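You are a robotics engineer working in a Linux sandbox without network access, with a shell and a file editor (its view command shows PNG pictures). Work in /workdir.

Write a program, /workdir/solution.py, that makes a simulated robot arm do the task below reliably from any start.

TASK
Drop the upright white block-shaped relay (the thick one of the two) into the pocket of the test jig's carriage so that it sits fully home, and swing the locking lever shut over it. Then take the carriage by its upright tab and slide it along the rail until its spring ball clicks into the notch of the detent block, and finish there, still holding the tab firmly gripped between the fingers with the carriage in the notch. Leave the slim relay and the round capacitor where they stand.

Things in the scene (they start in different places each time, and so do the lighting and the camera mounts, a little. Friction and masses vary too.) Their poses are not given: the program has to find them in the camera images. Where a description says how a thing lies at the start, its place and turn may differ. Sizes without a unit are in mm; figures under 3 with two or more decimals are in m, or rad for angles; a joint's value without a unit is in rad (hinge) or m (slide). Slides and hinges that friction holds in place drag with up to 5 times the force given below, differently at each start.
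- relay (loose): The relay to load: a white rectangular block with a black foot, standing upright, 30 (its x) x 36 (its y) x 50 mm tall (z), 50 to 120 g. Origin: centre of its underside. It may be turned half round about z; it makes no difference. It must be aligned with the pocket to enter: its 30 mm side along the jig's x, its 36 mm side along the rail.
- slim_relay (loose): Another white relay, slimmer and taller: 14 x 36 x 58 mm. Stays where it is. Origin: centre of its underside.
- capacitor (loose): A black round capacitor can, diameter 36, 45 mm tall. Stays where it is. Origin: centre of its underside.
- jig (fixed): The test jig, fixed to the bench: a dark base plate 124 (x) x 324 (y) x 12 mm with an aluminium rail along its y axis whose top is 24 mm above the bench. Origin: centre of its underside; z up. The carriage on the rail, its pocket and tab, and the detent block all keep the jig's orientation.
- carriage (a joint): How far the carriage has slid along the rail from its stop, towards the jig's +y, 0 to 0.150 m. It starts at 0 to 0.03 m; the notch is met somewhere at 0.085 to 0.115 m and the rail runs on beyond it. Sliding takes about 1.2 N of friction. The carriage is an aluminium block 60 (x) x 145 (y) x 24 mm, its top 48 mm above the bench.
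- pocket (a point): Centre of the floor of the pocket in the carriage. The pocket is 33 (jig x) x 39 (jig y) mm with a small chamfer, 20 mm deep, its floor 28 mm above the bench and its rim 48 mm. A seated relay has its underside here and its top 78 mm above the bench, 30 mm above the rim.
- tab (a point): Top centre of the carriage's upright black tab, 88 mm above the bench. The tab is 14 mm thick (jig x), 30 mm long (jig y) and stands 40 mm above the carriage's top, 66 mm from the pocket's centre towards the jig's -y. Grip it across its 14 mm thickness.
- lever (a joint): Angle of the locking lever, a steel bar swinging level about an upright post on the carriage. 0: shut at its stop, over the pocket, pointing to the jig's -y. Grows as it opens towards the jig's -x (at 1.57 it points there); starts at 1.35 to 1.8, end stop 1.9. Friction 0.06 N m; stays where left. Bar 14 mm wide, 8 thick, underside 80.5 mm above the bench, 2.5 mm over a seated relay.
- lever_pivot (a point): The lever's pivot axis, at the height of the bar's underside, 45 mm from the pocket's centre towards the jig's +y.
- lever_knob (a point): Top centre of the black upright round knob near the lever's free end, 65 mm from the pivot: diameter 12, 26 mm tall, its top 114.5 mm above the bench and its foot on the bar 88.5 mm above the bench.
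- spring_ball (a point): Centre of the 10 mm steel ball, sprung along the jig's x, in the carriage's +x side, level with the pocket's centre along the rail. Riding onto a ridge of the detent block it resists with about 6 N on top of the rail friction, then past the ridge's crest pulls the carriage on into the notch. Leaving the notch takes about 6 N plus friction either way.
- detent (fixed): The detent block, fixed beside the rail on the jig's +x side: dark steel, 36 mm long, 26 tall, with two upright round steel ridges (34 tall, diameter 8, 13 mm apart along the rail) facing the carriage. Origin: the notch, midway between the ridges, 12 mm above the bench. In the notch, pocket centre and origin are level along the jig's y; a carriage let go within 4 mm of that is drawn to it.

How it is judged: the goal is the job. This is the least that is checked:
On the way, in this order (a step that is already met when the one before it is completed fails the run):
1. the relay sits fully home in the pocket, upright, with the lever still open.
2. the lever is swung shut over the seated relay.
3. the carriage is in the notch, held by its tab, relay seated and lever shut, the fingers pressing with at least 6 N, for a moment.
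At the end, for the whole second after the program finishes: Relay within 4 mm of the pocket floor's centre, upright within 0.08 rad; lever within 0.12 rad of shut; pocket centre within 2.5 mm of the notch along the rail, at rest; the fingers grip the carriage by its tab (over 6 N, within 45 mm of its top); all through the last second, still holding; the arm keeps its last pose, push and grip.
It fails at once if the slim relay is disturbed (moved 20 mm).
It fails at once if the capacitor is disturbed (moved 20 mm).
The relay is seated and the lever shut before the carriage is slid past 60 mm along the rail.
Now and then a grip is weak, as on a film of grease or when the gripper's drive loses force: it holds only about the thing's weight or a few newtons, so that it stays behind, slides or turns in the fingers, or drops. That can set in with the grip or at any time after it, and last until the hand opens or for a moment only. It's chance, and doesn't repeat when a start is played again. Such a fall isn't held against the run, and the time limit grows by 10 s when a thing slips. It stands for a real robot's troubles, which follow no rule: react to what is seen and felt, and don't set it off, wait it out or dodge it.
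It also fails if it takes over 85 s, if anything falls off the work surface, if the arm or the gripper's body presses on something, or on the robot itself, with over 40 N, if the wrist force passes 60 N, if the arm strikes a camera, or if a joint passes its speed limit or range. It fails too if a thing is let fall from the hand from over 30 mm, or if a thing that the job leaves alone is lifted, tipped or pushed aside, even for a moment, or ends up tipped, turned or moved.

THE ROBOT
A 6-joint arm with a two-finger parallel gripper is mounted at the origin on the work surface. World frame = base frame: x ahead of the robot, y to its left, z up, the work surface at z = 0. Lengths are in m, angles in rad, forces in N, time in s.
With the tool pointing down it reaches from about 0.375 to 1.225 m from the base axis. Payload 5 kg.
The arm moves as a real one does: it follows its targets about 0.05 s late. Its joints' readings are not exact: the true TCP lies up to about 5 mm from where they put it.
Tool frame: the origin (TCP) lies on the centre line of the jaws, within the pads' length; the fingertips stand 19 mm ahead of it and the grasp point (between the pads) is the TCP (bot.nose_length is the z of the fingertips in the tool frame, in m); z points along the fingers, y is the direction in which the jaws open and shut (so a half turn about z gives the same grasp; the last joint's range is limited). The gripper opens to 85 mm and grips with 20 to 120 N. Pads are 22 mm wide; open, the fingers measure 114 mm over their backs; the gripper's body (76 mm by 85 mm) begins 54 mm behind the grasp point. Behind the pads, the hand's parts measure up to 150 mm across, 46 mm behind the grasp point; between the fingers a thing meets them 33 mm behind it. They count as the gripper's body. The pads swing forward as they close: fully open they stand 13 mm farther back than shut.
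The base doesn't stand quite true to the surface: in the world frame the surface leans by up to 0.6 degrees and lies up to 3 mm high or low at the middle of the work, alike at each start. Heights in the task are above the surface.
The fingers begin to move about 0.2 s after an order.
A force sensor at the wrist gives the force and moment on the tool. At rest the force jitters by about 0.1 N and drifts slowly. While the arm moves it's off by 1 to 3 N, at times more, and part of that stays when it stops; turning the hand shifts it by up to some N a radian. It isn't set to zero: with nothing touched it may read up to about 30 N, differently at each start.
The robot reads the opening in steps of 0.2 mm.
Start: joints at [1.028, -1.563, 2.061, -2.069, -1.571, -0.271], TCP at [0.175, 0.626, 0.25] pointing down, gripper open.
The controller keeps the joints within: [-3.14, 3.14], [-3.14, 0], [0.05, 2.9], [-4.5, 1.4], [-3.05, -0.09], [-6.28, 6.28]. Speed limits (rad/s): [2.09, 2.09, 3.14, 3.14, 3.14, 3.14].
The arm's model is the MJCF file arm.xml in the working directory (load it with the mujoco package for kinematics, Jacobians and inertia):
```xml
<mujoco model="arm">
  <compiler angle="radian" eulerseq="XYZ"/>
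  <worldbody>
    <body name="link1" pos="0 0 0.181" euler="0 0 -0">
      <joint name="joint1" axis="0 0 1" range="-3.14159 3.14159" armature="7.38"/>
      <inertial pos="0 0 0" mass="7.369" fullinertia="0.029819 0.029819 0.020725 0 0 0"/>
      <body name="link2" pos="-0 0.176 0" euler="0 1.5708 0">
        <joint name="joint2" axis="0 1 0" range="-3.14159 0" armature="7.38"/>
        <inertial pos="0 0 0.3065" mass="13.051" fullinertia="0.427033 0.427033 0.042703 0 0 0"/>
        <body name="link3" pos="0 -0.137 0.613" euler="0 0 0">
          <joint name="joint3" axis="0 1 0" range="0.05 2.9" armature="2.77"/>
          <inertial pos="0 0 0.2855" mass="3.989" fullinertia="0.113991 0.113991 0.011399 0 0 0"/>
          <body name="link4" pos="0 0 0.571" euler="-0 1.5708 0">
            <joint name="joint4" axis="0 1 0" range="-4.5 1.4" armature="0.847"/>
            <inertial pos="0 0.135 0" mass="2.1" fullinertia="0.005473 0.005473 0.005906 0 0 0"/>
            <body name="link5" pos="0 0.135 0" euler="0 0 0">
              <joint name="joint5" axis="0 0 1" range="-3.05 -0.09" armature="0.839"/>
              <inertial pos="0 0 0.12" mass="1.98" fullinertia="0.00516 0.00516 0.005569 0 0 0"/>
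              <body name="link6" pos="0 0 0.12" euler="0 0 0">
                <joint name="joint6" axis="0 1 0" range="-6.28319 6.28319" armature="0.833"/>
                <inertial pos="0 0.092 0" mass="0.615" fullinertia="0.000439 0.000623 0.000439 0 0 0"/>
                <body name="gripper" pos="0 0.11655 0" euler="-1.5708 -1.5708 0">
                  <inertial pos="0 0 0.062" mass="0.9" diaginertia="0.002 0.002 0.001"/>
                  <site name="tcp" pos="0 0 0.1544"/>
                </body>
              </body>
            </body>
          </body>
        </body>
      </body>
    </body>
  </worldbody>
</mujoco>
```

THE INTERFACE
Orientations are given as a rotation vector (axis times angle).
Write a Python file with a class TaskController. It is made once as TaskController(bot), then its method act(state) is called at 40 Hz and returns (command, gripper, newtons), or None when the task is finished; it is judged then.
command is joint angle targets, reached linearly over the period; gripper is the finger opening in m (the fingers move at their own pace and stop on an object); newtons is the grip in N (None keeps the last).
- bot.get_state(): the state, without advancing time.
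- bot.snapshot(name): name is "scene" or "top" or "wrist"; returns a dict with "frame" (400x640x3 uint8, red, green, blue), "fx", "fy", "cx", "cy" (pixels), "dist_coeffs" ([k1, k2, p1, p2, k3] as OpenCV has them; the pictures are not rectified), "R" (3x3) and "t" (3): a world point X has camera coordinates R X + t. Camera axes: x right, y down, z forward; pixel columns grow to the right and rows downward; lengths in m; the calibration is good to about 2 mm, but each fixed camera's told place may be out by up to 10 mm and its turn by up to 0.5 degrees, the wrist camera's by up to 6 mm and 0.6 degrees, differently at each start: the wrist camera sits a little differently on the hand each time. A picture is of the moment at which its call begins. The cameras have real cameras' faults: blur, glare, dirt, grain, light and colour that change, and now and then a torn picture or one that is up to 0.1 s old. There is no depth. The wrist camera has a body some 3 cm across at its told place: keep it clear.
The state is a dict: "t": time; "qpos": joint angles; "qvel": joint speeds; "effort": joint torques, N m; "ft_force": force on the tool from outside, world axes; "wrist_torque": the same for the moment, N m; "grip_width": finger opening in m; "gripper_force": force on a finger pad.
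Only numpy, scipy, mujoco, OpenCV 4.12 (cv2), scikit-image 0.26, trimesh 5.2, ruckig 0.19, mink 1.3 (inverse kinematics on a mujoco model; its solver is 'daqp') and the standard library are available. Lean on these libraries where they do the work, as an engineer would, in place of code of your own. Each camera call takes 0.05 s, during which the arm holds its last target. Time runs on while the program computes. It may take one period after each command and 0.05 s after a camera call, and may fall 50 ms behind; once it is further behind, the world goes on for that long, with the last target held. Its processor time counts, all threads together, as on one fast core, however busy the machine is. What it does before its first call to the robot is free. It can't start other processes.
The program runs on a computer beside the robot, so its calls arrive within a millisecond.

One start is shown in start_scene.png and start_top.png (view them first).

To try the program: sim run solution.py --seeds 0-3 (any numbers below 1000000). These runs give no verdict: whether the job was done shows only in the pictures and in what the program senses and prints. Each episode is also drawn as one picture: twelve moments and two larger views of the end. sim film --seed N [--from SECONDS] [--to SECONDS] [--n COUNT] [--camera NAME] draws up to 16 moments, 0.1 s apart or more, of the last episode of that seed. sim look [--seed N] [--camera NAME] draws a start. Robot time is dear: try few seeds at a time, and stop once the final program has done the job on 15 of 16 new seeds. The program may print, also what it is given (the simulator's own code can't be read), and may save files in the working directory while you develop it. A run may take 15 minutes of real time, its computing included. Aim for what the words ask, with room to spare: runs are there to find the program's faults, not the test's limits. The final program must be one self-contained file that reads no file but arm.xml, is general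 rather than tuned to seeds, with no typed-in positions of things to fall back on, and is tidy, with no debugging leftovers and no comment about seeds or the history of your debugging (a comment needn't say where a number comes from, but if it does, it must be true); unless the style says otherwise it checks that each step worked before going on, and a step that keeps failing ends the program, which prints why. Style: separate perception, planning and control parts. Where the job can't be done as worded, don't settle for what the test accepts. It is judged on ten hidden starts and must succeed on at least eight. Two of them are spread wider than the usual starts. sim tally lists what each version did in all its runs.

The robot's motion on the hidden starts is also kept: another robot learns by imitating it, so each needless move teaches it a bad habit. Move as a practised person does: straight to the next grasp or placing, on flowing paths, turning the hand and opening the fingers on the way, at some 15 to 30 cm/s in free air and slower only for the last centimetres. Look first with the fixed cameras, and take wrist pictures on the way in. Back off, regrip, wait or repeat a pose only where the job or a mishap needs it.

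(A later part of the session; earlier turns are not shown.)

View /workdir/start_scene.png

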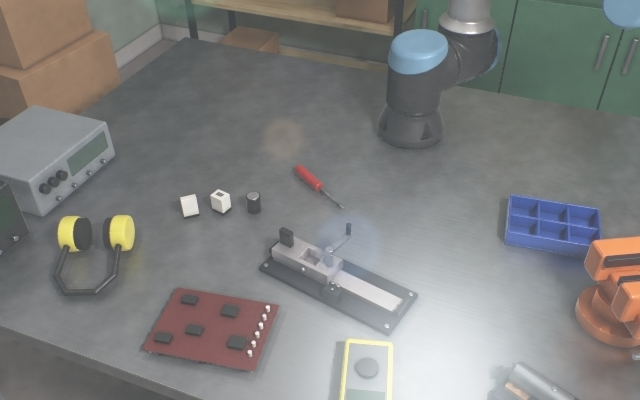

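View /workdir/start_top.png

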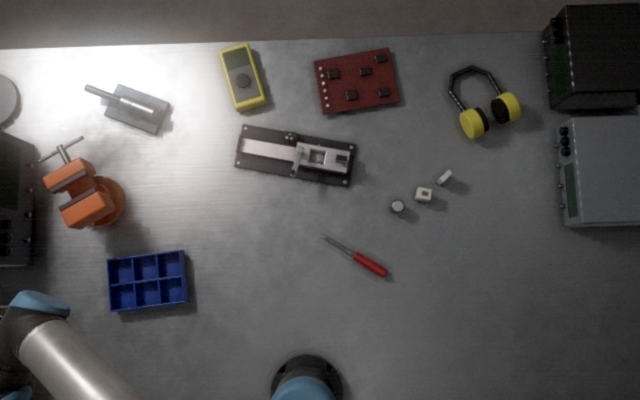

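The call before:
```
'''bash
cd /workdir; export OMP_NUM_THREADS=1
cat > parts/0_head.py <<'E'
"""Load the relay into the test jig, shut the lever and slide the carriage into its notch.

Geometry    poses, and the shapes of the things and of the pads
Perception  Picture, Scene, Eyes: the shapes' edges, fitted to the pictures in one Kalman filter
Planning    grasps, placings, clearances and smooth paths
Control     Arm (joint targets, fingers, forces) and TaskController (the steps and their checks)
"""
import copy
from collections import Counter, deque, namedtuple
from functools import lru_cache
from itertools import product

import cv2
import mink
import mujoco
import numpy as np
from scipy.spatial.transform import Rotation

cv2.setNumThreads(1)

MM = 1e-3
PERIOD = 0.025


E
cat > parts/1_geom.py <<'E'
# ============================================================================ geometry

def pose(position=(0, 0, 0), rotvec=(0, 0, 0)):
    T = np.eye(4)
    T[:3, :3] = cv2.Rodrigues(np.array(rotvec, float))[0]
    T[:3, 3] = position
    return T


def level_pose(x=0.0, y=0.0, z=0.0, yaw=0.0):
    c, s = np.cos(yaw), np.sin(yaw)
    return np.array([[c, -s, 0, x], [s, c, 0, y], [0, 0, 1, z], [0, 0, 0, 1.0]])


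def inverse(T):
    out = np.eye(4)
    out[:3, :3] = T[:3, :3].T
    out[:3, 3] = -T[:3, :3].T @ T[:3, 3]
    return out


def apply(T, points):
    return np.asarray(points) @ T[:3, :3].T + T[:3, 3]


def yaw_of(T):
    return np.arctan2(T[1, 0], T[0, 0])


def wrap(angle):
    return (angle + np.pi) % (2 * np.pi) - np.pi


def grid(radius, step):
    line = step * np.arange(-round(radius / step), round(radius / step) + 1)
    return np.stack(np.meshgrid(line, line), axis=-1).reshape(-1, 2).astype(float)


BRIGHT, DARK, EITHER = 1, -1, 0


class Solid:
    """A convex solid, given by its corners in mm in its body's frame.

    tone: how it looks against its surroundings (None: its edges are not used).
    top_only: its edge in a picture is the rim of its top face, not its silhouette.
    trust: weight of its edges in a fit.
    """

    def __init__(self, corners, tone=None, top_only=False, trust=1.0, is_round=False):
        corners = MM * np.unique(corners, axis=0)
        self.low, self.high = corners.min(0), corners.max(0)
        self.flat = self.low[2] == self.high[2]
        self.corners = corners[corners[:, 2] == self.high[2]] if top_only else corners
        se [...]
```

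                edges = picture.edges(dict.fromkeys(bodies, camera @ T), bodies, crop=False)
                score = score + picture.agreement(edges, shifts) / len(pictures)
            matches.append(Match(score.max(), level_pose(*slides[np.argmax(score)]) @ T))
        return sorted(matches, key=lambda match: -match.score)

    # ---- with the fixed cameras

    def find_jig(self, pictures):
        scene = self.scene
        x, y, yaw = self._plate(pictures)
        self.scan(pictures, 'jig', [(x, y, wrap(yaw + flip + turn)) for flip in (0, np.pi) for turn in (-0.04, 0.04)],
                  ('jig', 'carriage'), radius=11)
        for picture in pictures:
            scene.fit(picture, ('jig',), {'jig': self.shift(picture, ('jig',), 13)[1]})
        self.scan(pictures, 'slide', np.arange(-0.003, 0.046, 0.003), ('carriage',))
        self.scan(pictures, 'lever', np.arange(1.2, 1.93, 0.04), ('lever',))
        self.scan(pictures, 'notch', np.arange(0.076, 0.125, 0.003), ('detent',))
        scene.known.update(JIG)
        return np.mean([scene.fit(picture, JIG)['carriage'] for picture in pictures]) > 0.4

    @staticmethod
    def _plate(pictures):
        """Place and turn (but for a half turn) of the dark plate with its bright rail."""
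        cell, half = 0.006, 120
        u, v = cell * np.mgrid[-half:half + 1, -half:half + 1]
        points = WORK_CENTRE + np.dstack([u, v, np.full_like(u, 0.02)])
        views = [np.log(picture.brightness(picture.project(apply(picture.told, points))) + 10) for picture in pictures]
        sizes = (49, 7), (53, 21), (61, 27)     # of the rail, the plate and its surroundings, in cells
        areas = np.diff([0] + [a * b for a, b in sizes]).astype(np.float32)[:, None, None]
        best = (-np.inf,)
        for yaw in np.linspace(-np.pi / 2, np.pi / 2, 24, endpoint=False):
            turn = cv2.getRotationMatrix2D((half, half), -np.degrees(yaw), 1)
            score = np.zeros_like(views[0])
            for view in views:
                view = cv2.warpAffine(view, turn, u.shape, borderMode=cv2.BORDER_REPLICATE)
                sums = [cv2.boxFilter(view, -1, size, normalize=False) for size in sizes]
                rail, plate, around = np.diff([0 * view] + sums, axis=0) / areas
                # The cameras' told places disagree by up to a few cells.
                score = np.minimum(rail, around) - plate + cv2.dilate(score, np.ones((9, 9), np.uint8))
            at = np.unravel_index(np.argmax(score), score.shape)
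            x, y, _ = apply(level_pose(*WORK_CENTRE, yaw), (u[at], v[at], 0))
            best = max(best, (score[at], x, y, yaw))
        return best[1:]

    def _search_bench(self, pictures, near, reach, poses_at, enough):
        """The relay's best match among poses_at(place), tile by tile outward from a point."""
        tile, best = 0.16, Match(0, None)
        for slide in sorted(grid(reach, tile), key=np.linalg.norm):
            place = near[:2] + slide
            if np.any(np.abs(place - WORK_CENTRE[:2]) > (0.45, 0.7)):
                continue
            poses = [level_pose(*place) @ T for T in poses_at(place)]
            for score, T in self.match(pictures, RELAY, poses, grid(tile / 2, 0.004))[:2]:
                if score > max(0.1, best.score / 2):
                    yaws = [turned(T, (0, 0, yaw)) for yaw in np.arange(-3, 4) * np.pi / 12]
                    best = max(best, self.match(pictures, RELAY, yaws, grid(0.0045, 0.0015))[0], key=lambda m: m.score)
            if best.score > enough:
                break
        return best

    def find_relay(self, pictures):
        """Find the relay standing upright."""
        upright = resting_poses(3)[:3]
        best = self._search_bench(pictures, self.scene['jig'], 1.0, lambda place: upright, 0.38)
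        self.note('find_relay', best.score)
        if best.score < 0.24:
            return False
        self.scene.put_relay('bench', best.pose)
        for picture in pictures:
            self.scene.fit(picture, RELAY)
        return True

    def find_fallen(self, changes, near):
        """Find roughly where the relay has come to lie, from what has changed in the pictures."""
        def poses_at(place):
            by_jig = self.by_jig(place, 0.1)
            return [level_pose(z=z) @ T for z in ((0, 0.02, 0.04) if by_jig else (0,)) for T in resting_poses(3)]

        best = self._search_bench(changes, near, 0.32, poses_at, 0.3)
        self.note('find_fallen', best.score, best.pose)
        if best.score < 0.12:
            return False
        self.scene.put_relay('bench', best.pose)
        return True

    def by_jig(self, place, margin):
        x, y, _ = np.abs(apply(inverse(self.scene.frames()['jig']), (*place[:2], 0)))
        return x < 0.062 + margin and y < 0.162 + margin

    def find_neighbours(self, pictures):
        """Look for the slim relay and the capacitor within reach of a hand that takes the relay."""
        scene, frames = self.scene, self.scene.frames()
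        x, y, _ = middle(inverse(frames['bench']) @ frames['relay'])
        slides = grid(0.18, 0.004)
        slides = slides[(np.hypot(*slides.T) > 0.025) & (np.hypot(*slides.T) < 0.18)]
        for body, yaws, least in (('slim', 8, 0.2), ('capacitor', 1, 0.14)):
            if body not in scene.known:
                poses = [level_pose(x, y, 0, k * np.pi / yaws) for k in range(yaws)]
                T = self.match(pictures, (body,), poses, slides)[0].pose
                poses = [turned(T, (0, 0, yaw)) for yaw in (-0.15, 0, 0.15)]
                score, T = self.match(pictures, (body,), poses, grid(0.006, 0.0015))[0]
                self.note(body, score, T[:2, 3] - (x, y))
                if score > least:
                    scene.neighbours[body] = T
                    scene.known.add(body)

    # ---- with the wrist camera

    def calibrate(self, picture):
        """Find how the wrist camera sits on the hand from the pads it sees."""
        scene, shifts = self.scene, None
        if not self.calibrated:
            self.scan([picture], 'wrist', [(0, 0, z, 0, 0, 0) for z in np.arange(-0.006, 0.007, 0.002)], PADS, 33)
            shifts = dict.fromkeys(PADS, self.shift(picture, PADS, 33)[1])
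        before = scene.mean.copy(), scene.cov.copy()
        if min(scene.fit(picture, PADS, shifts).values()) > 0.5:
            self.calibrated = True
        else:
            scene.mean, scene.cov = before
        return self.calibrated

    def _travelled(self, picture):
        """Allow for the change in the joint readings' error since the last wrist picture."""
        place = picture.tool[:3, 3]
        self.scene.loosen('drift', 0.0001 + 0.003 * np.linalg.norm(place - self.last_place))
        self.last_place = place

    def see_relay(self, picture):
        """Refine the pose of the relay, which is very nearly known."""
        self._travelled(picture)
        return max(self.scene.fit(picture, RELAY, least=0.4).values()) >= 0.4

    def see_standing(self, picture):
        """Find the upright relay within a few cm of where it is expected."""
        scene, frames = self.scene, self.scene.frames()
        self._travelled(picture)
        T = inverse(frames['bench']) @ frames['relay']
        poses = [turned(T, (0, 0, yaw + quarter)) for quarter in (0, np.pi / 2) for yaw in (0, -0.15, 0.15)]
        found = self.match([picture], RELAY, poses, grid(0.03, 0.0015))[0].pose
        camera = scene.camera(picture) @ frames['bench']
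        shift = picture.project(middle(camera @ found)) - picture.project(middle(camera @ T))
        scene.relay_base = turned(scene.relay_base, (0, 0, yaw_of(found @ inverse(T))))
        scene.loosen('relay', [0.001, 0.001, 0, 0, 0, 0.05])
        shares = scene.fit(picture, RELAY, dict.fromkeys(RELAY, shift), least=0.5)
        self.note('see_standing', shares)
        return shares['label'] > 0.5 and shares['relay'] > 0.25

    def see_lying(self, pictures):
        """Find the relay in any pose near where it is expected, in a wrist picture and a fixed one."""
        scene, frames, wrist = self.scene, self.scene.frames(), pictures[0]
        self._travelled(wrist)
        x, y, _ = middle(inverse(frames['bench']) @ frames['relay'])
        poses = [level_pose(x, y) @ T for T in resting_poses(12)]
        matches = self.match(pictures, RELAY, poses, grid(0.04, 0.002))[:4]
        trials = [self._trial(pictures, T, Scene.SPREAD['relay']) for _, T in matches]
        self.note('see_lying', [round(s, 2) for s, _ in trials])
        if max(score for score, _ in trials) < 0.62:
            trials += [self._trial(pictures, T, [0.01] * 3 + [0.3] * 3) for T in self._leaning_poses(pictures, x, y)]
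            self.note('see_leaning', [round(s, 2) for s, _ in trials])
        score, best = max(trials, key=lambda trial: trial[0])
        if score > 0.42:
            vars(scene).update(vars(best))
        return score > 0.42

    def _leaning_poses(self, pictures, x, y):
        """The likeliest poses of a relay that lies on or against something."""
        wrist, soft = pictures[0], [pictures[0].softened(4), *pictures[1:]]
        eye = inverse(self.scene.camera(wrist) @ self.scene.frames()['bench'])[:3, 3]
        height = 0.055 if self.by_jig((x, y), 0.02) else 0.025
        turns = Rotation.random(1200, np.random.default_rng(0)).as_rotvec()
        poses = [turned(level_pose(x, y, height - RELAY_MIDDLE[2]), rotvec) for rotvec in turns]
        matches = []
        for _, T in self.match(soft[:1], RELAY, poses, grid(0.036, 0.003))[:60]:
            ray = (middle(T) - eye) / (height - eye[2])
            poses = [level_pose(*ray * rise) @ T for rise in np.arange(0.016 - height, 0.03, 0.006)]
            matches.append(self.match(soft, RELAY, poses, grid(0.003, 0.003))[0])
        return [T for _, T in sorted(matches, key=lambda match: -match.score)[:12]]

    def _trial(self, pictures, T, spread):
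        """A copy of the scene with the relay fitted from a first guess, and how much of it is then explained."""
        frames = self.scene.frames()
        for _ in range(2):
            trial = copy.deepcopy(self.scene)
            trial.put_relay('bench', T, spread)
            for picture in pictures:
                trial.fit(picture, RELAY)
            T = inverse(frames['bench']) @ trial.frames()['relay']
        shares = []
        for picture in pictures:
            edges = trial.edges(picture, RELAY)
            offset, clear = picture.offsets(edges, picture.scale) if len(edges.tone) else (0, 0)
            shares.append(np.sum(edges.weight * clear * (np.abs(offset) < 0.5 + picture.scale / 2)) / (edges.weight.sum() + 1))
        return (2 * shares[0] + shares[1]) / 3, trial

    def see_held(self, picture):
        """Find how the relay sits between the fingers, where it may have slid or turned."""
        scene = self.scene
        score, shift = self.shift(picture, ('label',), 15)
        self.note('see_held', score, shift)
        if score > 0.2 and np.abs(shift).max() <= 3:
            scene.loosen('relay', [0.0003, 0, 0.0005, 0, 0.005, 0])
            return scene.fit(picture, RELAY)['label'] > 0.4
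        held = inverse(picture.tool) @ scene.frames(picture.tool)['relay']
        trials = []
        for z, pitch in product(np.arange(-0.018, 0.022, 0.006), np.arange(-0.6, 0.61, 0.15)):
            scene.put_relay('tool', turned(level_pose(z=z) @ held, (0, pitch, 0)))
            shifts = np.c_[np.zeros(41), 1.5 * np.arange(-20, 21)]
            score = sum(picture.agreement(scene.edges(picture, (body,)), shifts) for body in RELAY)
            trials.append((score.max() - 0.1 * abs(pitch), scene.relay_base, shifts[np.argmax(score)]))
        _, best, shift = max(trials, key=lambda trial: trial[0])
        scene.put_relay('tool', best, [0.005, 0.0003, 0.005, 0.003, 0.08, 0.003])
        shares = scene.fit(picture, RELAY, dict.fromkeys(RELAY, shift))
        self.note('slid', shares, middle(inverse(picture.tool) @ scene.frames(picture.tool)['relay']) - middle(held))
        if shares['label'] < 0.4:
            scene.put_relay('tool', held, [0.0005, 0.0003, 0.001, 0.003, 0.005, 0.003])
        return shares['label'] >= 0.4

    def see_jig(self, picture, radius=6, slides=None, angles=None):
        """Refine the jig, seen up to radius pixels off; slides and angles are values its joints may have gone to."""
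        scene = self.scene
        self._travelled(picture)
        if slides is not None:
            scene.reset('slide', scene['slide'], 0.003)
            self.scan([picture], 'slide', slides, ('carriage',) if angles is not None else ('carriage', 'lever'), 3)
        if angles is not None:
            scene.reset('lever', scene['lever'], 0.05)
            self.scan([picture], 'lever', angles, ('lever',), 3)
        shares = scene.fit(picture, JIG, dict.fromkeys(JIG, self.shift(picture, JIG, radius)[1]), least=0.35)
        self.note('see_jig', shares, scene['slide'], scene['lever'], scene['notch'])
        return shares['carriage'] > 0.25 and shares['lever'] > 0.25

    def see_seated(self, picture):
        """Whether the relay's label is where it is when the relay is home."""
        self.scene.put_relay('carriage', level_pose(z=POCKET_FLOOR), [0.001, 0.001, 0.0005, 0.01, 0.01, 0.04])
        score = self.shift(picture, ('label',), 6)[0]
        self.note('see_seated', score)
        return score > 0.2

    def note(self, *a):
        pass


E
cat > parts/4_plan.py <<'E'
# ============================================================================ planning
# A hand pose is (x, y, z, yaw, pitch, roll) of the TCP. With pitch and roll zero the fingers
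# point down, and yaw is the heading of the side that carries the wrist camera.

DOWN = np.diag([1.0, -1.0, -1.0])
WRIST = np.array([0, 0, -0.271])    # the last joint's origin, in the tool frame
FAST, MEDIUM, SLOW, CREEP = 0.28, 0.15, 0.06, 0.015     # m/s
TURN_LENGTH = 0.16                  # a radian of turning takes as long as this many m
CROSSING_HEIGHT = 0.165             # of the TCP: a held relay then clears all of the jig
POCKET_TILT, BENCH_TILT = 0.3, 1.06     # the most the hand may lean at either

Grasp = namedtuple('Grasp', 'hand size opening')


def tool_pose(hand):
    T = np.eye(4)
    T[:3, :3] = Rotation.from_euler('ZYX', hand[3:]).as_matrix() @ DOWN
    T[:3, 3] = hand[:3]
    return T


def hand_pose(tool, near_yaw):
    yaw, pitch, roll = Rotation.from_matrix(tool[:3, :3] @ DOWN).as_euler('ZYX')
    return np.r_[tool[:3, 3], near_yaw + wrap(yaw - near_yaw), pitch, roll]


def hand_at(frame, point, near_yaw):
    """The hand pointing down on a point of a frame, with its jaws shutting along that frame's x."""
    return hand_pose(frame @ tool_pose(np.r_[point, np.pi / 2, 0, 0]), near_yaw)


def moved(hand, offset):
    return hand + np.r_[offset, 0, 0, 0]


def raised(hand, height):
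    return moved(hand, (0, 0, height))


def at_height(hand, z):
    return raised(hand, z - hand[2])


def backed_off(hand, distance):
    return moved(hand, -distance * tool_pose(hand)[:3, 2])


def tilt_of(tool):
    return np.arccos(np.clip(-tool[2, 2], -1, 1))


def smoothed(times, values, blend):
    """Values, one a period, along a polyline in time whose corners are rounded over blend seconds."""
    window = np.hanning(int(blend / PERIOD) + 2)[1:-1]
    ticks = np.arange(2 - len(window), times[-1] / PERIOD + len(window)) * PERIOD
    return np.convolve(np.interp(ticks, times, values), window / window.sum(), 'valid')


def path(start, legs, blend):
    """Hand poses, one a period, along legs of (pose, speed)."""
    poses = np.array([start] + [hand for hand, _ in legs])
    lengths = np.linalg.norm(np.diff(poses, axis=0) * np.repeat([1, TURN_LENGTH], 3), axis=1)
    times = np.r_[0, np.cumsum(lengths / [speed for _, speed in legs] + 1e-6)]
    return np.transpose([smoothed(times, column, blend) for column in poses.T])


def crossing(start, end):
    """Legs from one pose to another, bowed outward where a straight line passes too near the base."""
    share = np.linspace(0, 1, 21)[1:]
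    poses = start + share[:, None] * (end - start)
    radius = np.hypot(poses[:, 0], poses[:, 1])
    first, last = np.hypot(*start[:2]), np.hypot(*end[:2])
    room = first + share * (last - first) - radius
    bow = np.clip(np.max((min(0.43, first, last) - radius) / (room + 1e-6)), 0, 1)
    poses[:, :2] *= (1 + bow * room / radius)[:, None]
    return [(hand, FAST) for hand in poses]


def arch(start, end, rising=0.03, falling=0.015, height=CROSSING_HEIGHT):
    """Legs up to a height, across and down; the rise and the fall each cover some level distance."""
    level = np.hypot(*(end - start)[:2]) + 1e-9
    if level < 0.02:
        return [(at_height(start, max(start[2], end[2])), FAST), (end, MEDIUM)]
    up = at_height(start + (end - start) * min(0.4, rising / level), max(height, start[2]))
    over = at_height(end + (start - end) * min(0.4, falling / level), max(height, end[2]))
    over[3:] = end[3:]
    return [(up, FAST), *crossing(up, over), (end, MEDIUM)]


@lru_cache
def hand_points(opening):
    """Points that fill the hand and its camera, in the tool frame."""
    tip, gap = fingertip(opening) / MM, opening / 2 / MM
    parts = [((-11, 11), (gap, gap + 8), (tip - 12, tip), 4), ((-13, 13), (gap, gap + 15), (tip - 40, tip - 10), 6),
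             ((-20, 20), (0, gap + 33), (-60, tip - 40), 9), ((-43, 43), (0, 43), (-160, -54), 12),
             ((-20, 20), (43, 65), (-100, -54), 11), ((43, 97), (0, 19), (-142, -105), 10)]
    points = np.vstack([list(product(*[np.linspace(a, b, int((b - a) / step) + 2) for a, b in sides]))
                        for *sides, step in parts])
    return MM * np.vstack([points, points * (1, -1, 1)])


def clearance(scene, tool, opening):
    """The least gap from the hand to the bench and to what stands on it, the relay aside."""
    if np.hypot(*apply(tool, WRIST)[:2]) < min(0.36, np.hypot(*tool[:2, 3]) - 0.02):
        return -np.inf      # leaning so, the arm would fold up on itself
    frames, points = scene.frames(tool), apply(tool, hand_points(opening))
    gaps = [apply(inverse(frames['bench']), points)[:, 2].min()]
    for body in scene.known.difference(RELAY):
        local = apply(inverse(frames[body]), points)
        gaps += [solid.distance(local) for solid in SHAPES[body] if not solid.flat]
    return min(gaps)


def fits_pocket(held):
    """Whether the relay, at this pose in the tool frame, can be put straight into the pocket."""
    return abs(held[1, 0]) > 0.9 and tilt_of(held) < POCKET_TILT and middle(held)[2] > 0.016


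def grasp_options(relay, near_yaw):
    """(cost, tool pose, size) of the ways to take the relay; the cost counts the regrips that follow."""
    options = []
    for axis, flip, lean in product((0, 1), (0, np.pi), np.radians(np.arange(-135, 181, 15))):
        local = level_pose(z=0.028, yaw=np.pi / 2 * (1 - axis) + flip) @ pose(rotvec=(0, lean, 0))
        local = local @ pose(rotvec=(np.pi, 0, 0)) @ level_pose(z=-0.018 if abs(lean) < POCKET_TILT else -0.014)
        tool = relay @ local
        if tilt_of(tool) < BENCH_TILT and abs(tool[2, 1]) < 0.6:
            regrips = 0 if fits_pocket(inverse(local)) else 1 if abs(lean) < BENCH_TILT else 1.5 + abs(lean) / np.pi
            camera_low = max(0, -tool[2, 0])
            effort = max(tilt_of(tool), abs(lean) * (regrips < 2)) + camera_low + 0.1 * abs(wrap(yaw_of(tool) - near_yaw))
            options.append((regrips + 0.2 * effort, tool, RELAY_SIZE[axis]))
    return sorted(options, key=lambda option: option[0])


def plan_grasp(scene, relay, near_yaw):
    """(cost, Grasp) of the best way to take the relay that leaves room for the fingers, or (inf, None)."""
    for cost, tool, size in grasp_options(relay, near_yaw):
        for spare, least in ((0.014, 0.004), (0.010, 0.003), (0.007, 0.002)):
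            if all(clearance(scene, tool @ level_pose(z=-back), size + spare) > least for back in (0, 0.03)):
                return cost, Grasp(hand_pose(tool, near_yaw), size, size + spare)
    return np.inf, None


def plan_set_down(scene, tool, places, opening):
    """The hand pose that leaves the held relay at one of the places, as ready for a good grasp as can be."""
    frames = scene.frames(tool)
    in_relay, yaw = inverse(frames['relay']) @ tool, yaw_of(tool)
    rests = [resting(np.round(in_relay[:3, 1]) * angle) for angle in (0, np.pi / 2, -np.pi / 2)]
    options = []
    for place, rest, turn in product(places, rests, np.arange(12) * np.pi / 6):
        relay = frames['bench'] @ level_pose(*place, 0, turn) @ rest
        there = relay @ in_relay
        if tilt_of(there) < BENCH_TILT + 0.1:
            # The bench is freer toward its middle, so the hand had better lean that way.
            outward = np.linalg.norm(apply(there, WRIST) - WORK_CENTRE) - np.linalg.norm(there[:3, 3] - WORK_CENTRE)
            effort = np.linalg.norm(there[:3, 3] - tool[:3, 3]) + 0.05 * abs(wrap(yaw_of(there) - yaw)) + outward
            options.append((effort + (rest[2, 2] < 0.5), relay, there))
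    best = np.inf, None
    for effort, relay, there in sorted(options, key=lambda option: option[0]):
        if effort < best[0] and clearance(scene, there, opening) > 0.003:
            cost = effort + plan_grasp(scene, relay, yaw)[0] - (relay[2, 2] < 0.5)
            cost += 30 * max(0, 0.015 - clearance(scene, there @ level_pose(z=-0.015), opening))
            best = min(best, (cost, hand_pose(there, yaw)), key=lambda option: option[0])
    return best[1]


def loading_yaw(scene):
    """At the jig the camera leads along the rail, where it sees pocket, lever and detent."""
    return scene['jig'][2] + np.pi / 2


def relay_in_pocket(scene, tool):
    """The hand pose that holds the relay home in the pocket."""
    frames, near_yaw = scene.frames(tool), loading_yaw(scene)
    in_relay = inverse(frames['relay']) @ tool
    options = [hand_pose(frames['carriage'] @ level_pose(z=POCKET_FLOOR, yaw=yaw) @ in_relay, near_yaw)
               for yaw in (0, np.pi)]
    return min(options, key=lambda hand: abs(hand[3] - near_yaw))


def knob_grasp(scene):
    """The hand on the knob, with the jaws shutting along the knob's way."""
    return hand_at(scene.frames()['lever'], (0, -KNOB_RADIUS, KNOB_TOP + 0.001), loading_yaw(scene) - scene['lever'])


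def swing(scene, hand):
    """Hand poses that turn with the lever, so the carriage is not dragged, and end slowly just past its stop."""
    pivot, start, tool = scene.frames()['lever'], scene['lever'], tool_pose(hand)
    stops = np.array([0, max(start - 0.08, 0.001), max(start, 0) + 0.08])
    turns = smoothed(np.r_[0, np.cumsum(np.diff(stops) / (1.4, 0.2))], stops, 0.35)
    return [hand_pose(pivot @ level_pose(yaw=turn) @ inverse(pivot) @ tool, hand[3] + turn) for turn in turns]


def tab_grasp(scene):
    return hand_at(scene.frames()['carriage'], (0, TAB_Y, TAB_TOP - 0.004), loading_yaw(scene))


E
cat > parts/5_ctrl.py <<'E'
# ============================================================================ control

class Arm:
    """Turns hand poses into joint targets and keeps track of what the arm feels.

    The methods that take time are generators, which yield once a period.
    """
    SPEED_LIMITS = 0.8 * np.array([2.09, 2.09, 3.14, 3.14, 3.14, 3.14])
    COMPLIANCE = 0.00035        # m/s per N; much more would ring against the stiff jig

    def __init__(self):
        model = mujoco.MjModel.from_xml_path('arm.xml')
        self.wanted, self.measured = mink.Configuration(model), mink.Configuration(model)
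        self.task = mink.FrameTask('tcp', 'site', position_cost=1.0, orientation_cost=0.3)
        self.limits = [mink.ConfigurationLimit(model)]
        self.joints = self.hand = self.tool = self.zero = None
        self.pace = np.zeros(6)
        self.opening, self.newtons = 0.085, 40.0
        self.width = self.squeeze = 0.0
        self.wrenches, self.places, self.widths = deque(maxlen=8), deque(maxlen=5), deque(maxlen=3)

    def sense(self, state):
        self.measured.update(state['qpos'])
        self.tool = self.measured.get_transform_frame_to_world('tcp', 'site').as_matrix()
        self.width, self.squeeze = state['grip_width'], state['gripper_force']
        self.wrenches.append(np.r_[state['ft_force'], state['wrist_torque']])
        self.places.append(self.tool[:3, 3])
        self.widths.append(self.width)
        if self.joints is None:
            self.joints, self.hand = np.array(state['qpos']), hand_pose(self.tool, 0)
            self.tare()

    # ---- feeling

    def wrench(self, first, last=None):
        return np.mean(list(self.wrenches)[first:last], axis=0)

    def tare(self, first=-4, last=None):
        self.zero = self.wrench(first, last)

    @property
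    def force(self):
        return (self.wrench(-2) - self.zero)[:3]

    def jolt(self, direction):
        """How much the force along a direction has risen just now; the sensor's slow errors cancel."""
        return (self.wrench(-1) - self.wrench(0, 4))[:3] @ direction

    def bumped(self, newtons):
        """Whether the hand has met something on its way down."""
        return self.jolt((0, 0, 1)) > newtons or self.force[2] > newtons + 7

    def contact(self, z):
        """Where the line of the felt force crosses a height."""
        force, moment = np.split(self.wrench(-4) - self.zero, 2)
        point = apply(self.tool, WRIST) + np.cross(force, moment) / (force @ force)
        return point + force * (z - point[2]) / force[2]

    # ---- moving

    def aim(self, hand):
        self.hand, self.pace = np.array(hand), hand - self.hand
        self.task.set_target(mink.SE3.from_matrix(tool_pose(hand)))
        self.wanted.update(self.joints)
        for _ in range(2):
            self.wanted.integrate_inplace(mink.solve_ik(self.wanted, [self.task], 1, 'daqp', limits=self.limits), 1)
        step = self.wanted.q - self.joints
        self.joints = self.joints + step / max(1, np.max(np.abs(step) / (self.SPEED_LIMITS * PERIOD)))

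    def halt(self):
        """Stop on contact: where the hand is, not where its target has already got to."""
        self.aim(hand_pose(self.tool, self.hand[3]))

    def brake(self):
        """Come smoothly to rest in free air."""
        for pace in np.linspace(self.pace, 0, 9)[1:]:
            self.aim(self.hand + pace)
            yield

    def give_way(self, axes):
        """One period's step that eases any force over 3 N along the given axes (rows)."""
        force = axes @ self.force
        return np.r_[self.COMPLIANCE * PERIOD * (force - np.clip(force, -3, 3)) @ axes, 0, 0, 0]

    def follow(self, poses, until=None, soft=None):
        """Go through poses, giving way along the axes soft(); True if until() cut that short."""
        eased = np.zeros(6)
        for hand in poses:
            if soft:
                eased += self.give_way(soft())
            self.aim(hand + eased)
            yield
            if until and until():
                return True
        return False

    def move(self, legs, blend=0.4, **options):
        return self.follow(path(self.hand, legs, blend), **options)

    def settle(self):
        """Wait until even a picture that is 0.1 s old shows the hand where it is now."""
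        for _ in range(40):
            yield
            if np.ptp(self.places, axis=0).max() < 0.0004:
                break

    # ---- the fingers

    def begin_grip(self, newtons):
        """Order the grip; the hand is at rest, for a picture, before the fingers stir."""
        self.opening, self.newtons = 0.0, newtons
        yield from self.settle()
        self.tare()

    def finish_grip(self, size):
        """Let the hand centre itself while the jaws shut; whether they then hold a thing of that size firmly."""
        still = 0
        for _ in range(40):
            self.aim(self.hand + self.give_way(self.tool[:3, 1:2].T))
            yield
            still = still + 1 if self.width < size + 0.004 and np.ptp(self.widths) < 0.0003 else 0
            if still >= 2:
                break
        return abs(self.width - size) < 0.004 and self.squeeze > 0.7 * self.newtons

    def lost(self, size):
        """Whether the thing has left the fingers. A grip that sags is tightened."""
        if self.squeeze < 0.7 * self.newtons:
            self.newtons = 100.0
        return self.width < size - 0.005

    def release(self, opening):
        self.opening, enough = opening, min(self.width + 0.004, opening - 0.001)
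        for _ in range(60):
            yield
            if self.width > enough:
                break


class Mishap(Exception):
    """A step has not worked; the job goes on with the step `then`."""

    def __init__(self, why, then):
        super().__init__(why)
        self.then = then


class TaskController:
    """The job as a chain of steps. Each is a generator that checks its outcome and returns the next."""
    TRIES = 5
    JIG_OPENING = 0.040

    def __init__(self, bot):
        self.bot, self.arm, self.eyes = bot, Arm(), Eyes()
        self.first_pictures = self.relay_start = self.grasp = None
        self.ticks = self.job()

    def act(self, state):
        self.arm.sense(state)
        if next(self.ticks, 'finished') == 'finished':
            return None
        return self.arm.joints, self.arm.opening, self.arm.newtons

    def job(self):
        step, runs = self.survey, Counter()
        while step:
            runs[step] += 1
            try:
                step = yield from step()
                why = 'the relay still cannot be taken in a way that fits the pocket'
            except Mishap as mishap:
                print(f'{step.__name__}: {mishap}')
                step, why = mishap.then, mishap
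            if runs[step] >= self.TRIES + 2 * (step in (self.inspect, self.pick)):
                print(f'Giving up: {why}')
                return

    @property
    def scene(self):
        return self.eyes.scene

    def picture(self, camera='wrist', **options):
        self.arm.sense(self.bot.get_state())
        return Picture(camera, self.bot.snapshot(camera), self.arm.tool, self.arm.width, **options)

    def look(self, test):
        """Apply a test to a wrist picture, and to a second one in case the first was faulty."""
        return test(self.picture()) or test(self.picture())

    # ---- the relay

    def survey(self):
        yield
        eyes = self.eyes = type(self.eyes)()
        pictures = self.first_pictures = [self.picture('scene'), self.picture('top')]
        if not eyes.find_jig(pictures):
            raise Mishap('the jig is not to be seen', self.survey)
        if not eyes.find_relay(pictures):
            raise Mishap('the relay is not to be seen', self.survey)
        eyes.find_neighbours(pictures)
        eyes.calibrate(self.picture(brightest=True))
        self.relay_start = self.scene.relay_base[:2, 3]
        return self.approach

    def plan_grasp(self, near_yaw):
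        self.grasp = plan_grasp(self.scene, self.scene.frames()['relay'], near_yaw)[1]
        if self.grasp is None:
            raise Mishap('there is no room for the fingers beside the relay', self.inspect)
        self.arm.opening = self.grasp.opening

    def approach(self):
        """Go above the standing relay and take a close look."""
        arm, eyes = self.arm, self.eyes
        self.plan_grasp((arm.hand[3] + loading_yaw(self.scene)) / 2)
        yield from arm.move(arch(arm.hand, raised(self.grasp.hand, 0.07), falling=0.06), 0.6)
        yield from arm.settle()
        if not self.look(lambda picture: eyes.calibrate(picture) and eyes.see_standing(picture)):
            raise Mishap('the relay does not stand where it was expected', self.inspect)
        return self.pick

    def pick(self):
        arm, scene = self.arm, self.scene
        self.plan_grasp(arm.hand[3])
        hand, size, opening = self.grasp
        before = backed_off(hand, 0.04)
        legs = [(before, MEDIUM), (hand, 0.1)]
        if np.abs(hand - arm.hand)[3:].max() > 0.3:
            legs = [(at_height(before, arm.hand[2]), FAST), (before, MEDIUM), (hand, SLOW)]
        arm.tare()
        if (yield from arm.move(legs, until=lambda: arm.bumped(6))):
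            arm.halt()
            yield from arm.move([(before, MEDIUM)])
            raise Mishap('the fingers met something on the way down', self.inspect)
        yield from arm.begin_grip(40)
        self.eyes.see_relay(self.picture())
        if not (yield from arm.finish_grip(size)):
            yield from arm.release(opening)
            if abs(arm.widths[0] - size) > 0.008:
                yield from arm.move([(before, MEDIUM)])
            raise Mishap('the grip on the relay is not firm', self.inspect)
        scene.grip_relay(arm.tool)
        return self.carry if fits_pocket(scene.relay_base) else self.set_down

    def transport(self, legs, size):
        """Lift the relay clear and carry it along legs(from there)."""
        arm = self.arm
        start, clear = arm.hand, raised(arm.hand, np.clip(0.12 - arm.hand[2], 0.03, 0.09))
        lift = [(raised(start, 0.015), 0.1), (clear, FAST)]
        if (yield from arm.move(lift + legs(clear), 0.5, until=lambda: arm.lost(size))):
            self.scene.drop_relay(arm.tool)
            thrown = np.hypot(*arm.pace[:2]) > 0.08 * PERIOD
            yield from arm.brake()
            raise Mishap('the relay slipped out of the fingers', self.search if thrown else self.inspect)

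    def carry(self):
        """Bring the relay above the pocket and look at both."""
        arm, eyes, scene = self.arm, self.eyes, self.scene
        rail = scene.frames()['carriage'][:3, 1]
        # From here the carriage's end face is edge-on to the camera, so its outline is unambiguous.
        above = moved(relay_in_pocket(scene, arm.tool), (0, 0, 0.06) - 0.01 * rail)
        yield from self.transport(lambda clear: arch(clear, above), RELAY_SIZE[0])
        yield from arm.settle()
        if not self.look(lambda picture: eyes.see_held(picture) and eyes.see_jig(picture, 36)):
            raise Mishap('the held relay or the pocket is not to be seen', self.set_down)
        if not fits_pocket(inverse(arm.tool) @ scene.frames(arm.tool)['relay']):
            raise Mishap('the relay has turned in the fingers', self.set_down)
        return self.insert

    def insert(self):
        """Lower the relay into the pocket until it is felt and seen to be home, and let go."""
        arm, scene = self.arm, self.scene
        home, carriage = relay_in_pocket(scene, arm.tool), scene.frames()['carriage']
        profile = (0.036, MEDIUM), (0.025, SLOW), (0.015, CREEP), (0.006, 0.04), (-0.005, CREEP)
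        arm.tare()
        for _ in range(3):
            legs = [(moved(home, height * carriage[:3, 2]), speed) for height, speed in profile
                    if height < arm.hand[2] - home[2]]
            yield from arm.move(legs, 0.3, until=lambda: arm.lost(RELAY_SIZE[0]) or arm.bumped(3.5))
            arm.tare(0, 4)
            arm.halt()
            self.note('contact', arm.hand[2] - home[2])
            if arm.lost(RELAY_SIZE[0]):
                scene.drop_relay(arm.tool)
                raise Mishap('the relay slipped out of the fingers', self.inspect)
            if arm.hand[2] - home[2] < 0.008:
                break
            caught = arm.hand
            found = yield from self.feel_for_opening(carriage)
            self.note('felt', found, arm.hand - caught)
            home[:2] += (arm.hand - caught)[:2]
            if not found:
                break
        yield from self.probe()
        yield
        seen = self.look(self.eyes.see_held)
        depth = POCKET_RIM - (inverse(carriage) @ scene.frames(arm.tool)['relay'])[2, 3]
        self.note('depth', depth)
        if not seen or depth < 0.012:
            raise Mishap('the relay does not go down into the pocket', self.carry)
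        yield from arm.release(self.JIG_OPENING)
        scene.put_relay('carriage', level_pose(z=POCKET_FLOOR))
        scene.loosen('slide', 0.001)
        return self.shut_lever

    def feel_for_opening(self, carriage):
        """Slide the relay, pressing lightly, away from the edge it rests on until it is free to drop."""
        arm, way, free = self.arm, np.zeros(3), 0
        for tick in range(70):
            yield
            push = arm.force[2]
            if push > 3 and tick > 3:
                edge = apply(inverse(carriage), arm.contact(carriage[2, 3] + POCKET_RIM))[:2] / RELAY_SIZE[:2]
                way = carriage[:3, :2] @ -edge / np.linalg.norm(edge)
            arm.aim(moved(arm.hand, PERIOD * (0.005 * way + (0, 0, arm.COMPLIANCE * (push - 7)))))
            free = free + 1 if push < 2 else 0
            if free >= 8:
                return True
        return False

    # ---- a relay that has slipped

    def search(self):
        """Swing the arm out of the fixed cameras' way and find where the relay has fallen."""
        arm, eyes = self.arm, self.eyes
        near = middle(self.scene.frames()['relay'])
        turn = np.arctan2(near[1], near[0]) + 0.7
        aside = np.array([0.47 * np.cos(turn), 0.47 * np.sin(turn), 0.27, arm.hand[3], 0, 0])
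        clear = at_height(arm.hand, max(arm.hand[2], CROSSING_HEIGHT))
        yield from arm.move([(clear, FAST), *crossing(clear, aside)], 0.6)
        yield from arm.settle()
        pictures = [self.picture(first.camera).without(first) for first in self.first_pictures]
        if not eyes.find_fallen(pictures, near):
            raise Mishap('the fallen relay is not to be seen', self.search)
        eyes.find_neighbours(self.first_pictures)
        return self.inspect

    def inspect(self):
        """Look from above at a relay that may lie in any way."""
        arm, eyes, scene = self.arm, self.eyes, self.scene
        place = middle(scene.frames()['relay'])
        by_jig = eyes.by_jig(place, 0.07)
        above = np.r_[place[:2], CROSSING_HEIGHT if by_jig else 0.135, arm.hand[3], 0, 0]
        arm.opening = 0.05 if not by_jig else self.JIG_OPENING
        clear = at_height(arm.hand, max(arm.hand[2], above[2]))
        yield from arm.move([(clear, FAST), *arch(clear, above, height=above[2] + 0.01)])
        yield from arm.settle()
        picture = self.picture()
        if by_jig:
            expected = inverse(scene.frames()['bench']) @ scene.frames()['relay']
            scene.known.difference_update(RELAY)
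            eyes.see_jig(picture, 18, slides=scene['slide'] + np.arange(-0.006, 0.007, 0.002))
            if eyes.see_seated(picture):
                return self.shut_lever
            scene.put_relay('bench', expected)
        if not (eyes.calibrate(picture) and eyes.see_lying([picture, self.picture('scene')])):
            raise Mishap('the relay cannot be made out', self.search)
        self.note('lying', scene.frames()['relay'])
        return self.pick

    def set_down(self):
        """Stand a badly held relay on the bench, to take it anew."""
        arm, scene = self.arm, self.scene
        size = RELAY_SIZE[np.argmax(np.abs(scene.relay_base[1, :2]))]
        opening, place = size + 0.012, middle(scene.frames(arm.tool)['relay'])
        free_here = not self.eyes.by_jig(place, 0.03) and place[2] < 0.03
        hand = plan_set_down(scene, arm.tool, [self.relay_start] + [place[:2]] * bool(free_here), opening)
        if hand is None:
            raise Mishap('there is no room to set the relay down', self.set_down)
        self.note('set_down', hand)
        height = 0.12 if free_here and np.hypot(*(hand - arm.hand)[:2]) < 0.06 else 0.18

        def legs(clear):
            up, over = at_height(clear, max(height, clear[2])), at_height(hand, height)
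            return [(up, FAST), *crossing(up, over), (raised(hand, 0.015), MEDIUM)]

        yield from self.transport(legs, size)
        arm.tare()
        yield from arm.move([(raised(hand, -0.008), 0.02)], 0.2, until=lambda: arm.bumped(3))
        arm.halt()
        self.note('touched', arm.hand[2] - hand[2])
        scene.drop_relay(arm.tool)
        yield from arm.release(opening)
        yield from arm.move([(raised(backed_off(arm.hand, 0.02), 0.03), MEDIUM)], 0.3)
        return self.inspect

    # ---- the lever and the carriage

    def shut_lever(self):
        arm, eyes, scene = self.arm, self.eyes, self.scene
        knob = knob_grasp(scene)
        clear = max(arm.hand[2], knob[2] + 0.028)
        legs = [(at_height(arm.hand, clear), 0.2), (at_height(knob, clear), FAST), (knob, 0.1)]
        arm.tare()
        if (yield from arm.move(legs, until=lambda: arm.bumped(8))):
            arm.halt()
            raise Mishap('the fingers met something on the way to the knob', self.review)
        yield from arm.begin_grip(40)
        picture = self.picture()
        eyes.see_jig(picture)
        if scene['lever'] > 1 and not (eyes.see_seated(picture) or eyes.see_seated(self.picture())):
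            yield from arm.finish_grip(KNOB_WIDTH)
            yield from arm.release(self.JIG_OPENING)
            raise Mishap('the relay is not seated', self.inspect)
        if not (yield from arm.finish_grip(KNOB_WIDTH)):
            raise Mishap('the grip on the knob is not firm', self.review)

        shut_yaw, across = arm.hand[3] + scene['lever'], scene.frames()['carriage'][:3, 0]

        def stopped():
            at_stop = arm.hand[3] > shut_yaw - 0.05 and arm.jolt(-across) > 4
            return at_stop or arm.lost(KNOB_WIDTH) or np.linalg.norm(arm.force) > 28

        yield from arm.follow(swing(scene, arm.hand), until=stopped, soft=lambda: arm.tool[:3, ::2].T)
        arm.halt()
        self.note('swung', shut_yaw - arm.hand[3], arm.force, arm.width, arm.squeeze)
        scene.reset('lever', max(0, shut_yaw - arm.hand[3]), 0.1)
        if arm.lost(KNOB_WIDTH) or scene['lever'] > 0.1:
            raise Mishap('the lever did not follow the hand', self.review)
        yield from arm.release(self.JIG_OPENING)
        slides = scene['slide'] + np.arange(-0.012, 0.013, 0.003)
        if not self.look(lambda picture: eyes.see_jig(picture, slides=slides)) or scene['lever'] > 0.06:
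            raise Mishap('the lever is not shut', self.review)
        return self.slide

    def slide(self):
        """Take the tab and slide the carriage until the ball clicks into the notch."""
        arm, eyes, scene = self.arm, self.eyes, self.scene
        tab = tab_grasp(scene)
        arm.tare()
        if (yield from arm.move([(at_height(tab, arm.hand[2]), MEDIUM), (tab, 0.1)], until=lambda: arm.bumped(8))):
            arm.halt()
            raise Mishap('the fingers met something on the way to the tab', self.review)
        yield from arm.begin_grip(60)
        eyes.see_jig(self.picture())
        if not (yield from arm.finish_grip(TAB_WIDTH)):
            raise Mishap('the grip on the tab is not firm', self.review)

        axes, start, first = scene.frames()['carriage'][:3, :3].T, arm.hand, scene['slide']
        distance = abs(scene['notch'] - first)
        way = axes[1] * np.sign(scene['notch'] - first)

        def gone():
            return (arm.tool[:3, 3] - start[:3]) @ way

        def stopped():
            # In the notch the ball meets the far ridge, and its pull turns at once into resistance.
            clicked = gone() > distance - 0.003 and arm.jolt(-way) > 3
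            return clicked or arm.lost(TAB_WIDTH) or np.linalg.norm(arm.force) > 30

        if distance > 0.001:
            legs = [(moved(start, way * max(distance - 0.018, 0)), 0.12), (moved(start, way * (distance + 0.003)), 0.02)]
            yield from arm.move(legs, until=stopped, soft=lambda: axes[::2])
            arm.halt()
            self.note('slid', distance - gone(), arm.force, arm.width, arm.squeeze)
        scene['slide'] = first + gone() * (way @ axes[1])
        if arm.lost(TAB_WIDTH):
            raise Mishap('the tab slipped out of the fingers', self.review)
        yield from arm.settle()
        slides = scene['slide'] + np.arange(-0.03, 0.013, 0.003)
        if not self.look(lambda picture: eyes.see_jig(picture, slides=slides)):
            raise Mishap('the carriage is not to be seen', self.review)
        self.note('end', scene['slide'] - scene['notch'], tab_grasp(scene) - arm.hand, arm.force, arm.squeeze)
        if abs(scene['slide'] - scene['notch']) > 0.0015 or scene['lever'] > 0.08:
            raise Mishap('the carriage is not in the notch with its lever shut', self.review)
        if arm.squeeze < 30 or np.linalg.norm((tab_grasp(scene) - arm.hand)[:3]) > 0.012:
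            raise Mishap('the grip on the tab has slackened', self.review)
        return None

    def review(self):
        """Let go, rise and see where lever and carriage have got to."""
        arm, scene = self.arm, self.scene
        yield from arm.release(self.JIG_OPENING)
        yield from arm.move([(at_height(arm.hand, 0.15), MEDIUM)])
        yield from arm.settle()
        slides = np.arange(max(scene['slide'] - 0.045, -0.002), scene['slide'] + 0.02, 0.002)
        angles = np.arange(0, 1.92, 0.03)
        if not self.look(lambda picture: self.eyes.see_jig(picture, slides=slides, angles=angles)):
            raise Mishap('the lever and the carriage are not to be seen', self.review)
        return self.shut_lever if scene['lever'] > 0.06 else self.slide

    def note(self, *a):
        pass

    def probe(self):
        yield from ()
E
python - <<'E'
p='/workdir/dev/wrap.py'; s=open(p).read()
s=s.replace("        super().__init__(_Bot(bot,s))\n","        super().__init__(_Bot(bot,s)); Eyes.note=lambda e,*a: s.note('   '+a[0],*a[1:])\n")
s=s.replace("return str(v)","return str(v).replace('\\n','')")
open(p,'w').write(s)
p='/workdir/dev/util.py'; s=open(p).read()
s=s.replace("def pic(cam,shot,st): return Picture(cam,shot,tool(st),st['grip_width'])","def pic(cam,shot,st,**k):\n    p=Picture(cam,shot,tool(st),st['grip_width'],**k); p.colour=shot['frame']; return p")
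s=s.replace("{'relay':(0,0,255),","{'relay':(0,0,255),'label':(0,0,255),")
open(p,'w').write(s)
E
sed -i "s/JIG+PADS+('relay',)/JIG+PADS+RELAY+tuple(S.neighbours)/" dev/show.py
sh dev/build.sh
cat > dev/t4.py <<'E'
from util import *
Eyes.note=lambda e,*a: print(a[0],*[np.round(x,3) for x in a[1:]],end=' | ')
for i in range(20):
    top,sc,wr=load(i); t1=time.process_time()
    E=Eyes(); q=E.find_jig([sc,top]); r=E.find_relay([sc,top]); S=E.scene; E.find_neighbours([sc,top])
    d=pickle.load(open(f'data/start{i}.pkl','rb')); c=E.calibrate(pic('wrist',d['wrist'],d['state'],brightest=True)); t2=time.process_time()
    cost,g=plan_grasp(S,S.frames()['relay'],1.4); t3=time.process_time()
    print(i,q,r,c,'%.2f %.3f'%(t2-t1,t3-t2),round(cost,2),g.hand[:4],g.opening,'%.4f'%clearance(S,tool_pose(g.hand),g.opening))
E
python dev/t4.py
python - <<'E'
import sys; sys.path.insert(0,'dev')
from util import *
import cProfile,pstats
E
```

```text
find_relay 0.428 | slim 0.385 [0.058 0.104] | capacitor 0.279 [-0.118  0.072] | 0 True True True 1.31 0.050 0.0 [ 0.5752 -0.3521  0.0448  1.343 ] 0.044 0.0291
find_relay 0.5 | slim 0.447 [ 0.122 -0.096] | capacitor 0.102 [ 0.12  -0.088] | 1 True True True 1.72 0.035 0.02 [ 0.3613 -0.2624  0.0444  0.2272] 0.044 0.0291
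find_relay 0.419 | slim 0.432 [ 0.075 -0.016] | capacitor 0.282 [-0.048  0.098] | 2 True True True 1.78 0.042 0.01 [ 0.4957 -0.3579  0.0436  1.6078] 0.044 0.0120
find_relay 0.44 | slim 0.158 [0.014 0.01 ] | capacitor 0.078 [-0.005 -0.046] | 3 True True True 1.59 0.036 0.01 [ 0.3489 -0.2528  0.0452  0.8148] 0.044 0.0291
find_relay 0.454 | slim 0.404 [-0.05   0.042] | capacitor 0.241 [-0.041 -0.066] | 4 True True True 2.04 0.045 0.0 [ 0.5484 -0.325   0.045   1.5546] 0.044 0.0117
find_relay 0.47 | slim 0.419 [ 0.071 -0.084] | capacitor 0.107 [-0.039  0.102] | 5 True True True 1.13 0.019 0.01 [ 0.5343 -0.178   0.0453  1.1292] 0.044 0.0291
find_relay 0.401 | slim 0.09 [-0.003  0.028] | capacitor 0.284 [-0.068 -0.072] | 6 True True True 1.49 0.037 0.0 [ 0.5634 -0.2376  0.0457  1.5587] 0.044 0.0291
find_relay 0.5 | slim 0.389 [ 0.006 -0.075] | capacitor 0.334 [ 0.104 -0.016] | 7 True True True 1.33 0.041 0.01 [ 0.4899 -0.2782  0.0461  0.9248] 0.044 0.0210
find_relay 0.434 | slim 0.361 [ 0.056 -0.096] | capacitor 0.324 [ 0.16  -0.007] | 8 True True True 1.59 0.046 0.02 [ 0.42   -0.2597  0.0459  0.5671] 0.044 0.0291
find_relay 0.429 | slim 0.436 [ 0.073 -0.002] | capacitor 0.295 [-0.108 -0.012] | 9 True True True 1.30 0.040 0.01 [ 0.5246 -0.2781  0.0443  0.9727] 0.044 0.0180
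find_relay 0.519 | slim 0.445 [ 0.036 -0.095] | capacitor 0.319 [0.088 0.024] | 10 True True True 1.22 0.029 0.02 [ 0.4775 -0.3005  0.045   2.1508] 0.044 0.0281
find_relay 0.457 | slim 0.125 [0.017 0.014] | capacitor 0.082 [-0.002 -0.048] | 11 True True True 1.87 0.041 0.01 [ 0.4659 -0.4939  0.046   0.7795] 0.044 0.0291
find_relay 0.52 | slim 0.091 [-0.013  0.021] | capacitor 0.074 [0.04  0.016] | 12 True True True 1.56 0.040 0.03 [ 0.3967 -0.1965  0.0448  2.7788] 0.044 0.0291
find_relay 0.473 | slim 0.187 [0.009 0.144] | capacitor 0.306 [-0.124 -0.076] | 13 True True True 1.31 0.039 0.03 [ 0.5865 -0.2161  0.0459  2.9192] 0.044 0.0291
find_relay 0.441 | slim 0.391 [-0.032 -0.148] | capacitor 0.181 [ 0.004 -0.07 ] | 14 True True True 1.27 0.032 0.03 [ 0.5643 -0.212   0.045  -0.0415] 0.044 0.0149
find_relay 0.503 | slim 0.429 [ 0.021 -0.081] | capacitor 0.297 [0.107 0.066] | 15 True True True 1.30 0.035 0.0 [ 0.4686 -0.3224  0.0453  1.2826] 0.044 0.0291
find_relay 0.492 | slim 0.455 [ 0.177 -0.024] | capacitor 0.073 [0.04  0.016] | 16 True True True 1.17 0.036 0.03 [ 0.4166 -0.2287  0.0452  2.7084] 0.044 0.0291
find_relay 0.396 | slim 0.365 [-0.026 -0.056] | capacitor 0.316 [0.072 0.034] | 17 True True False 1.39 0.031 0.01 [ 0.4872 -0.2952  0.0453  1.0372] 0.044 0.0284
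find_relay 0.496 | slim 0.453 [ 0.041 -0.083] | capacitor 0.3 [ 0.096 -0.002] | 18 True True True 1.52 0.035 0.01 [ 0.4791 -0.2773  0.0447  1.6426] 0.044 0.0291
find_relay 0.486 | slim 0.178 [ 0.17  -0.002] | capacitor 0.101 [ 0.178 -0.041] | 19 True True True 1.96 0.036 0.02 [ 0.5306 -0.4785  0.0446  2.348 ] 0.044 0.0291
```

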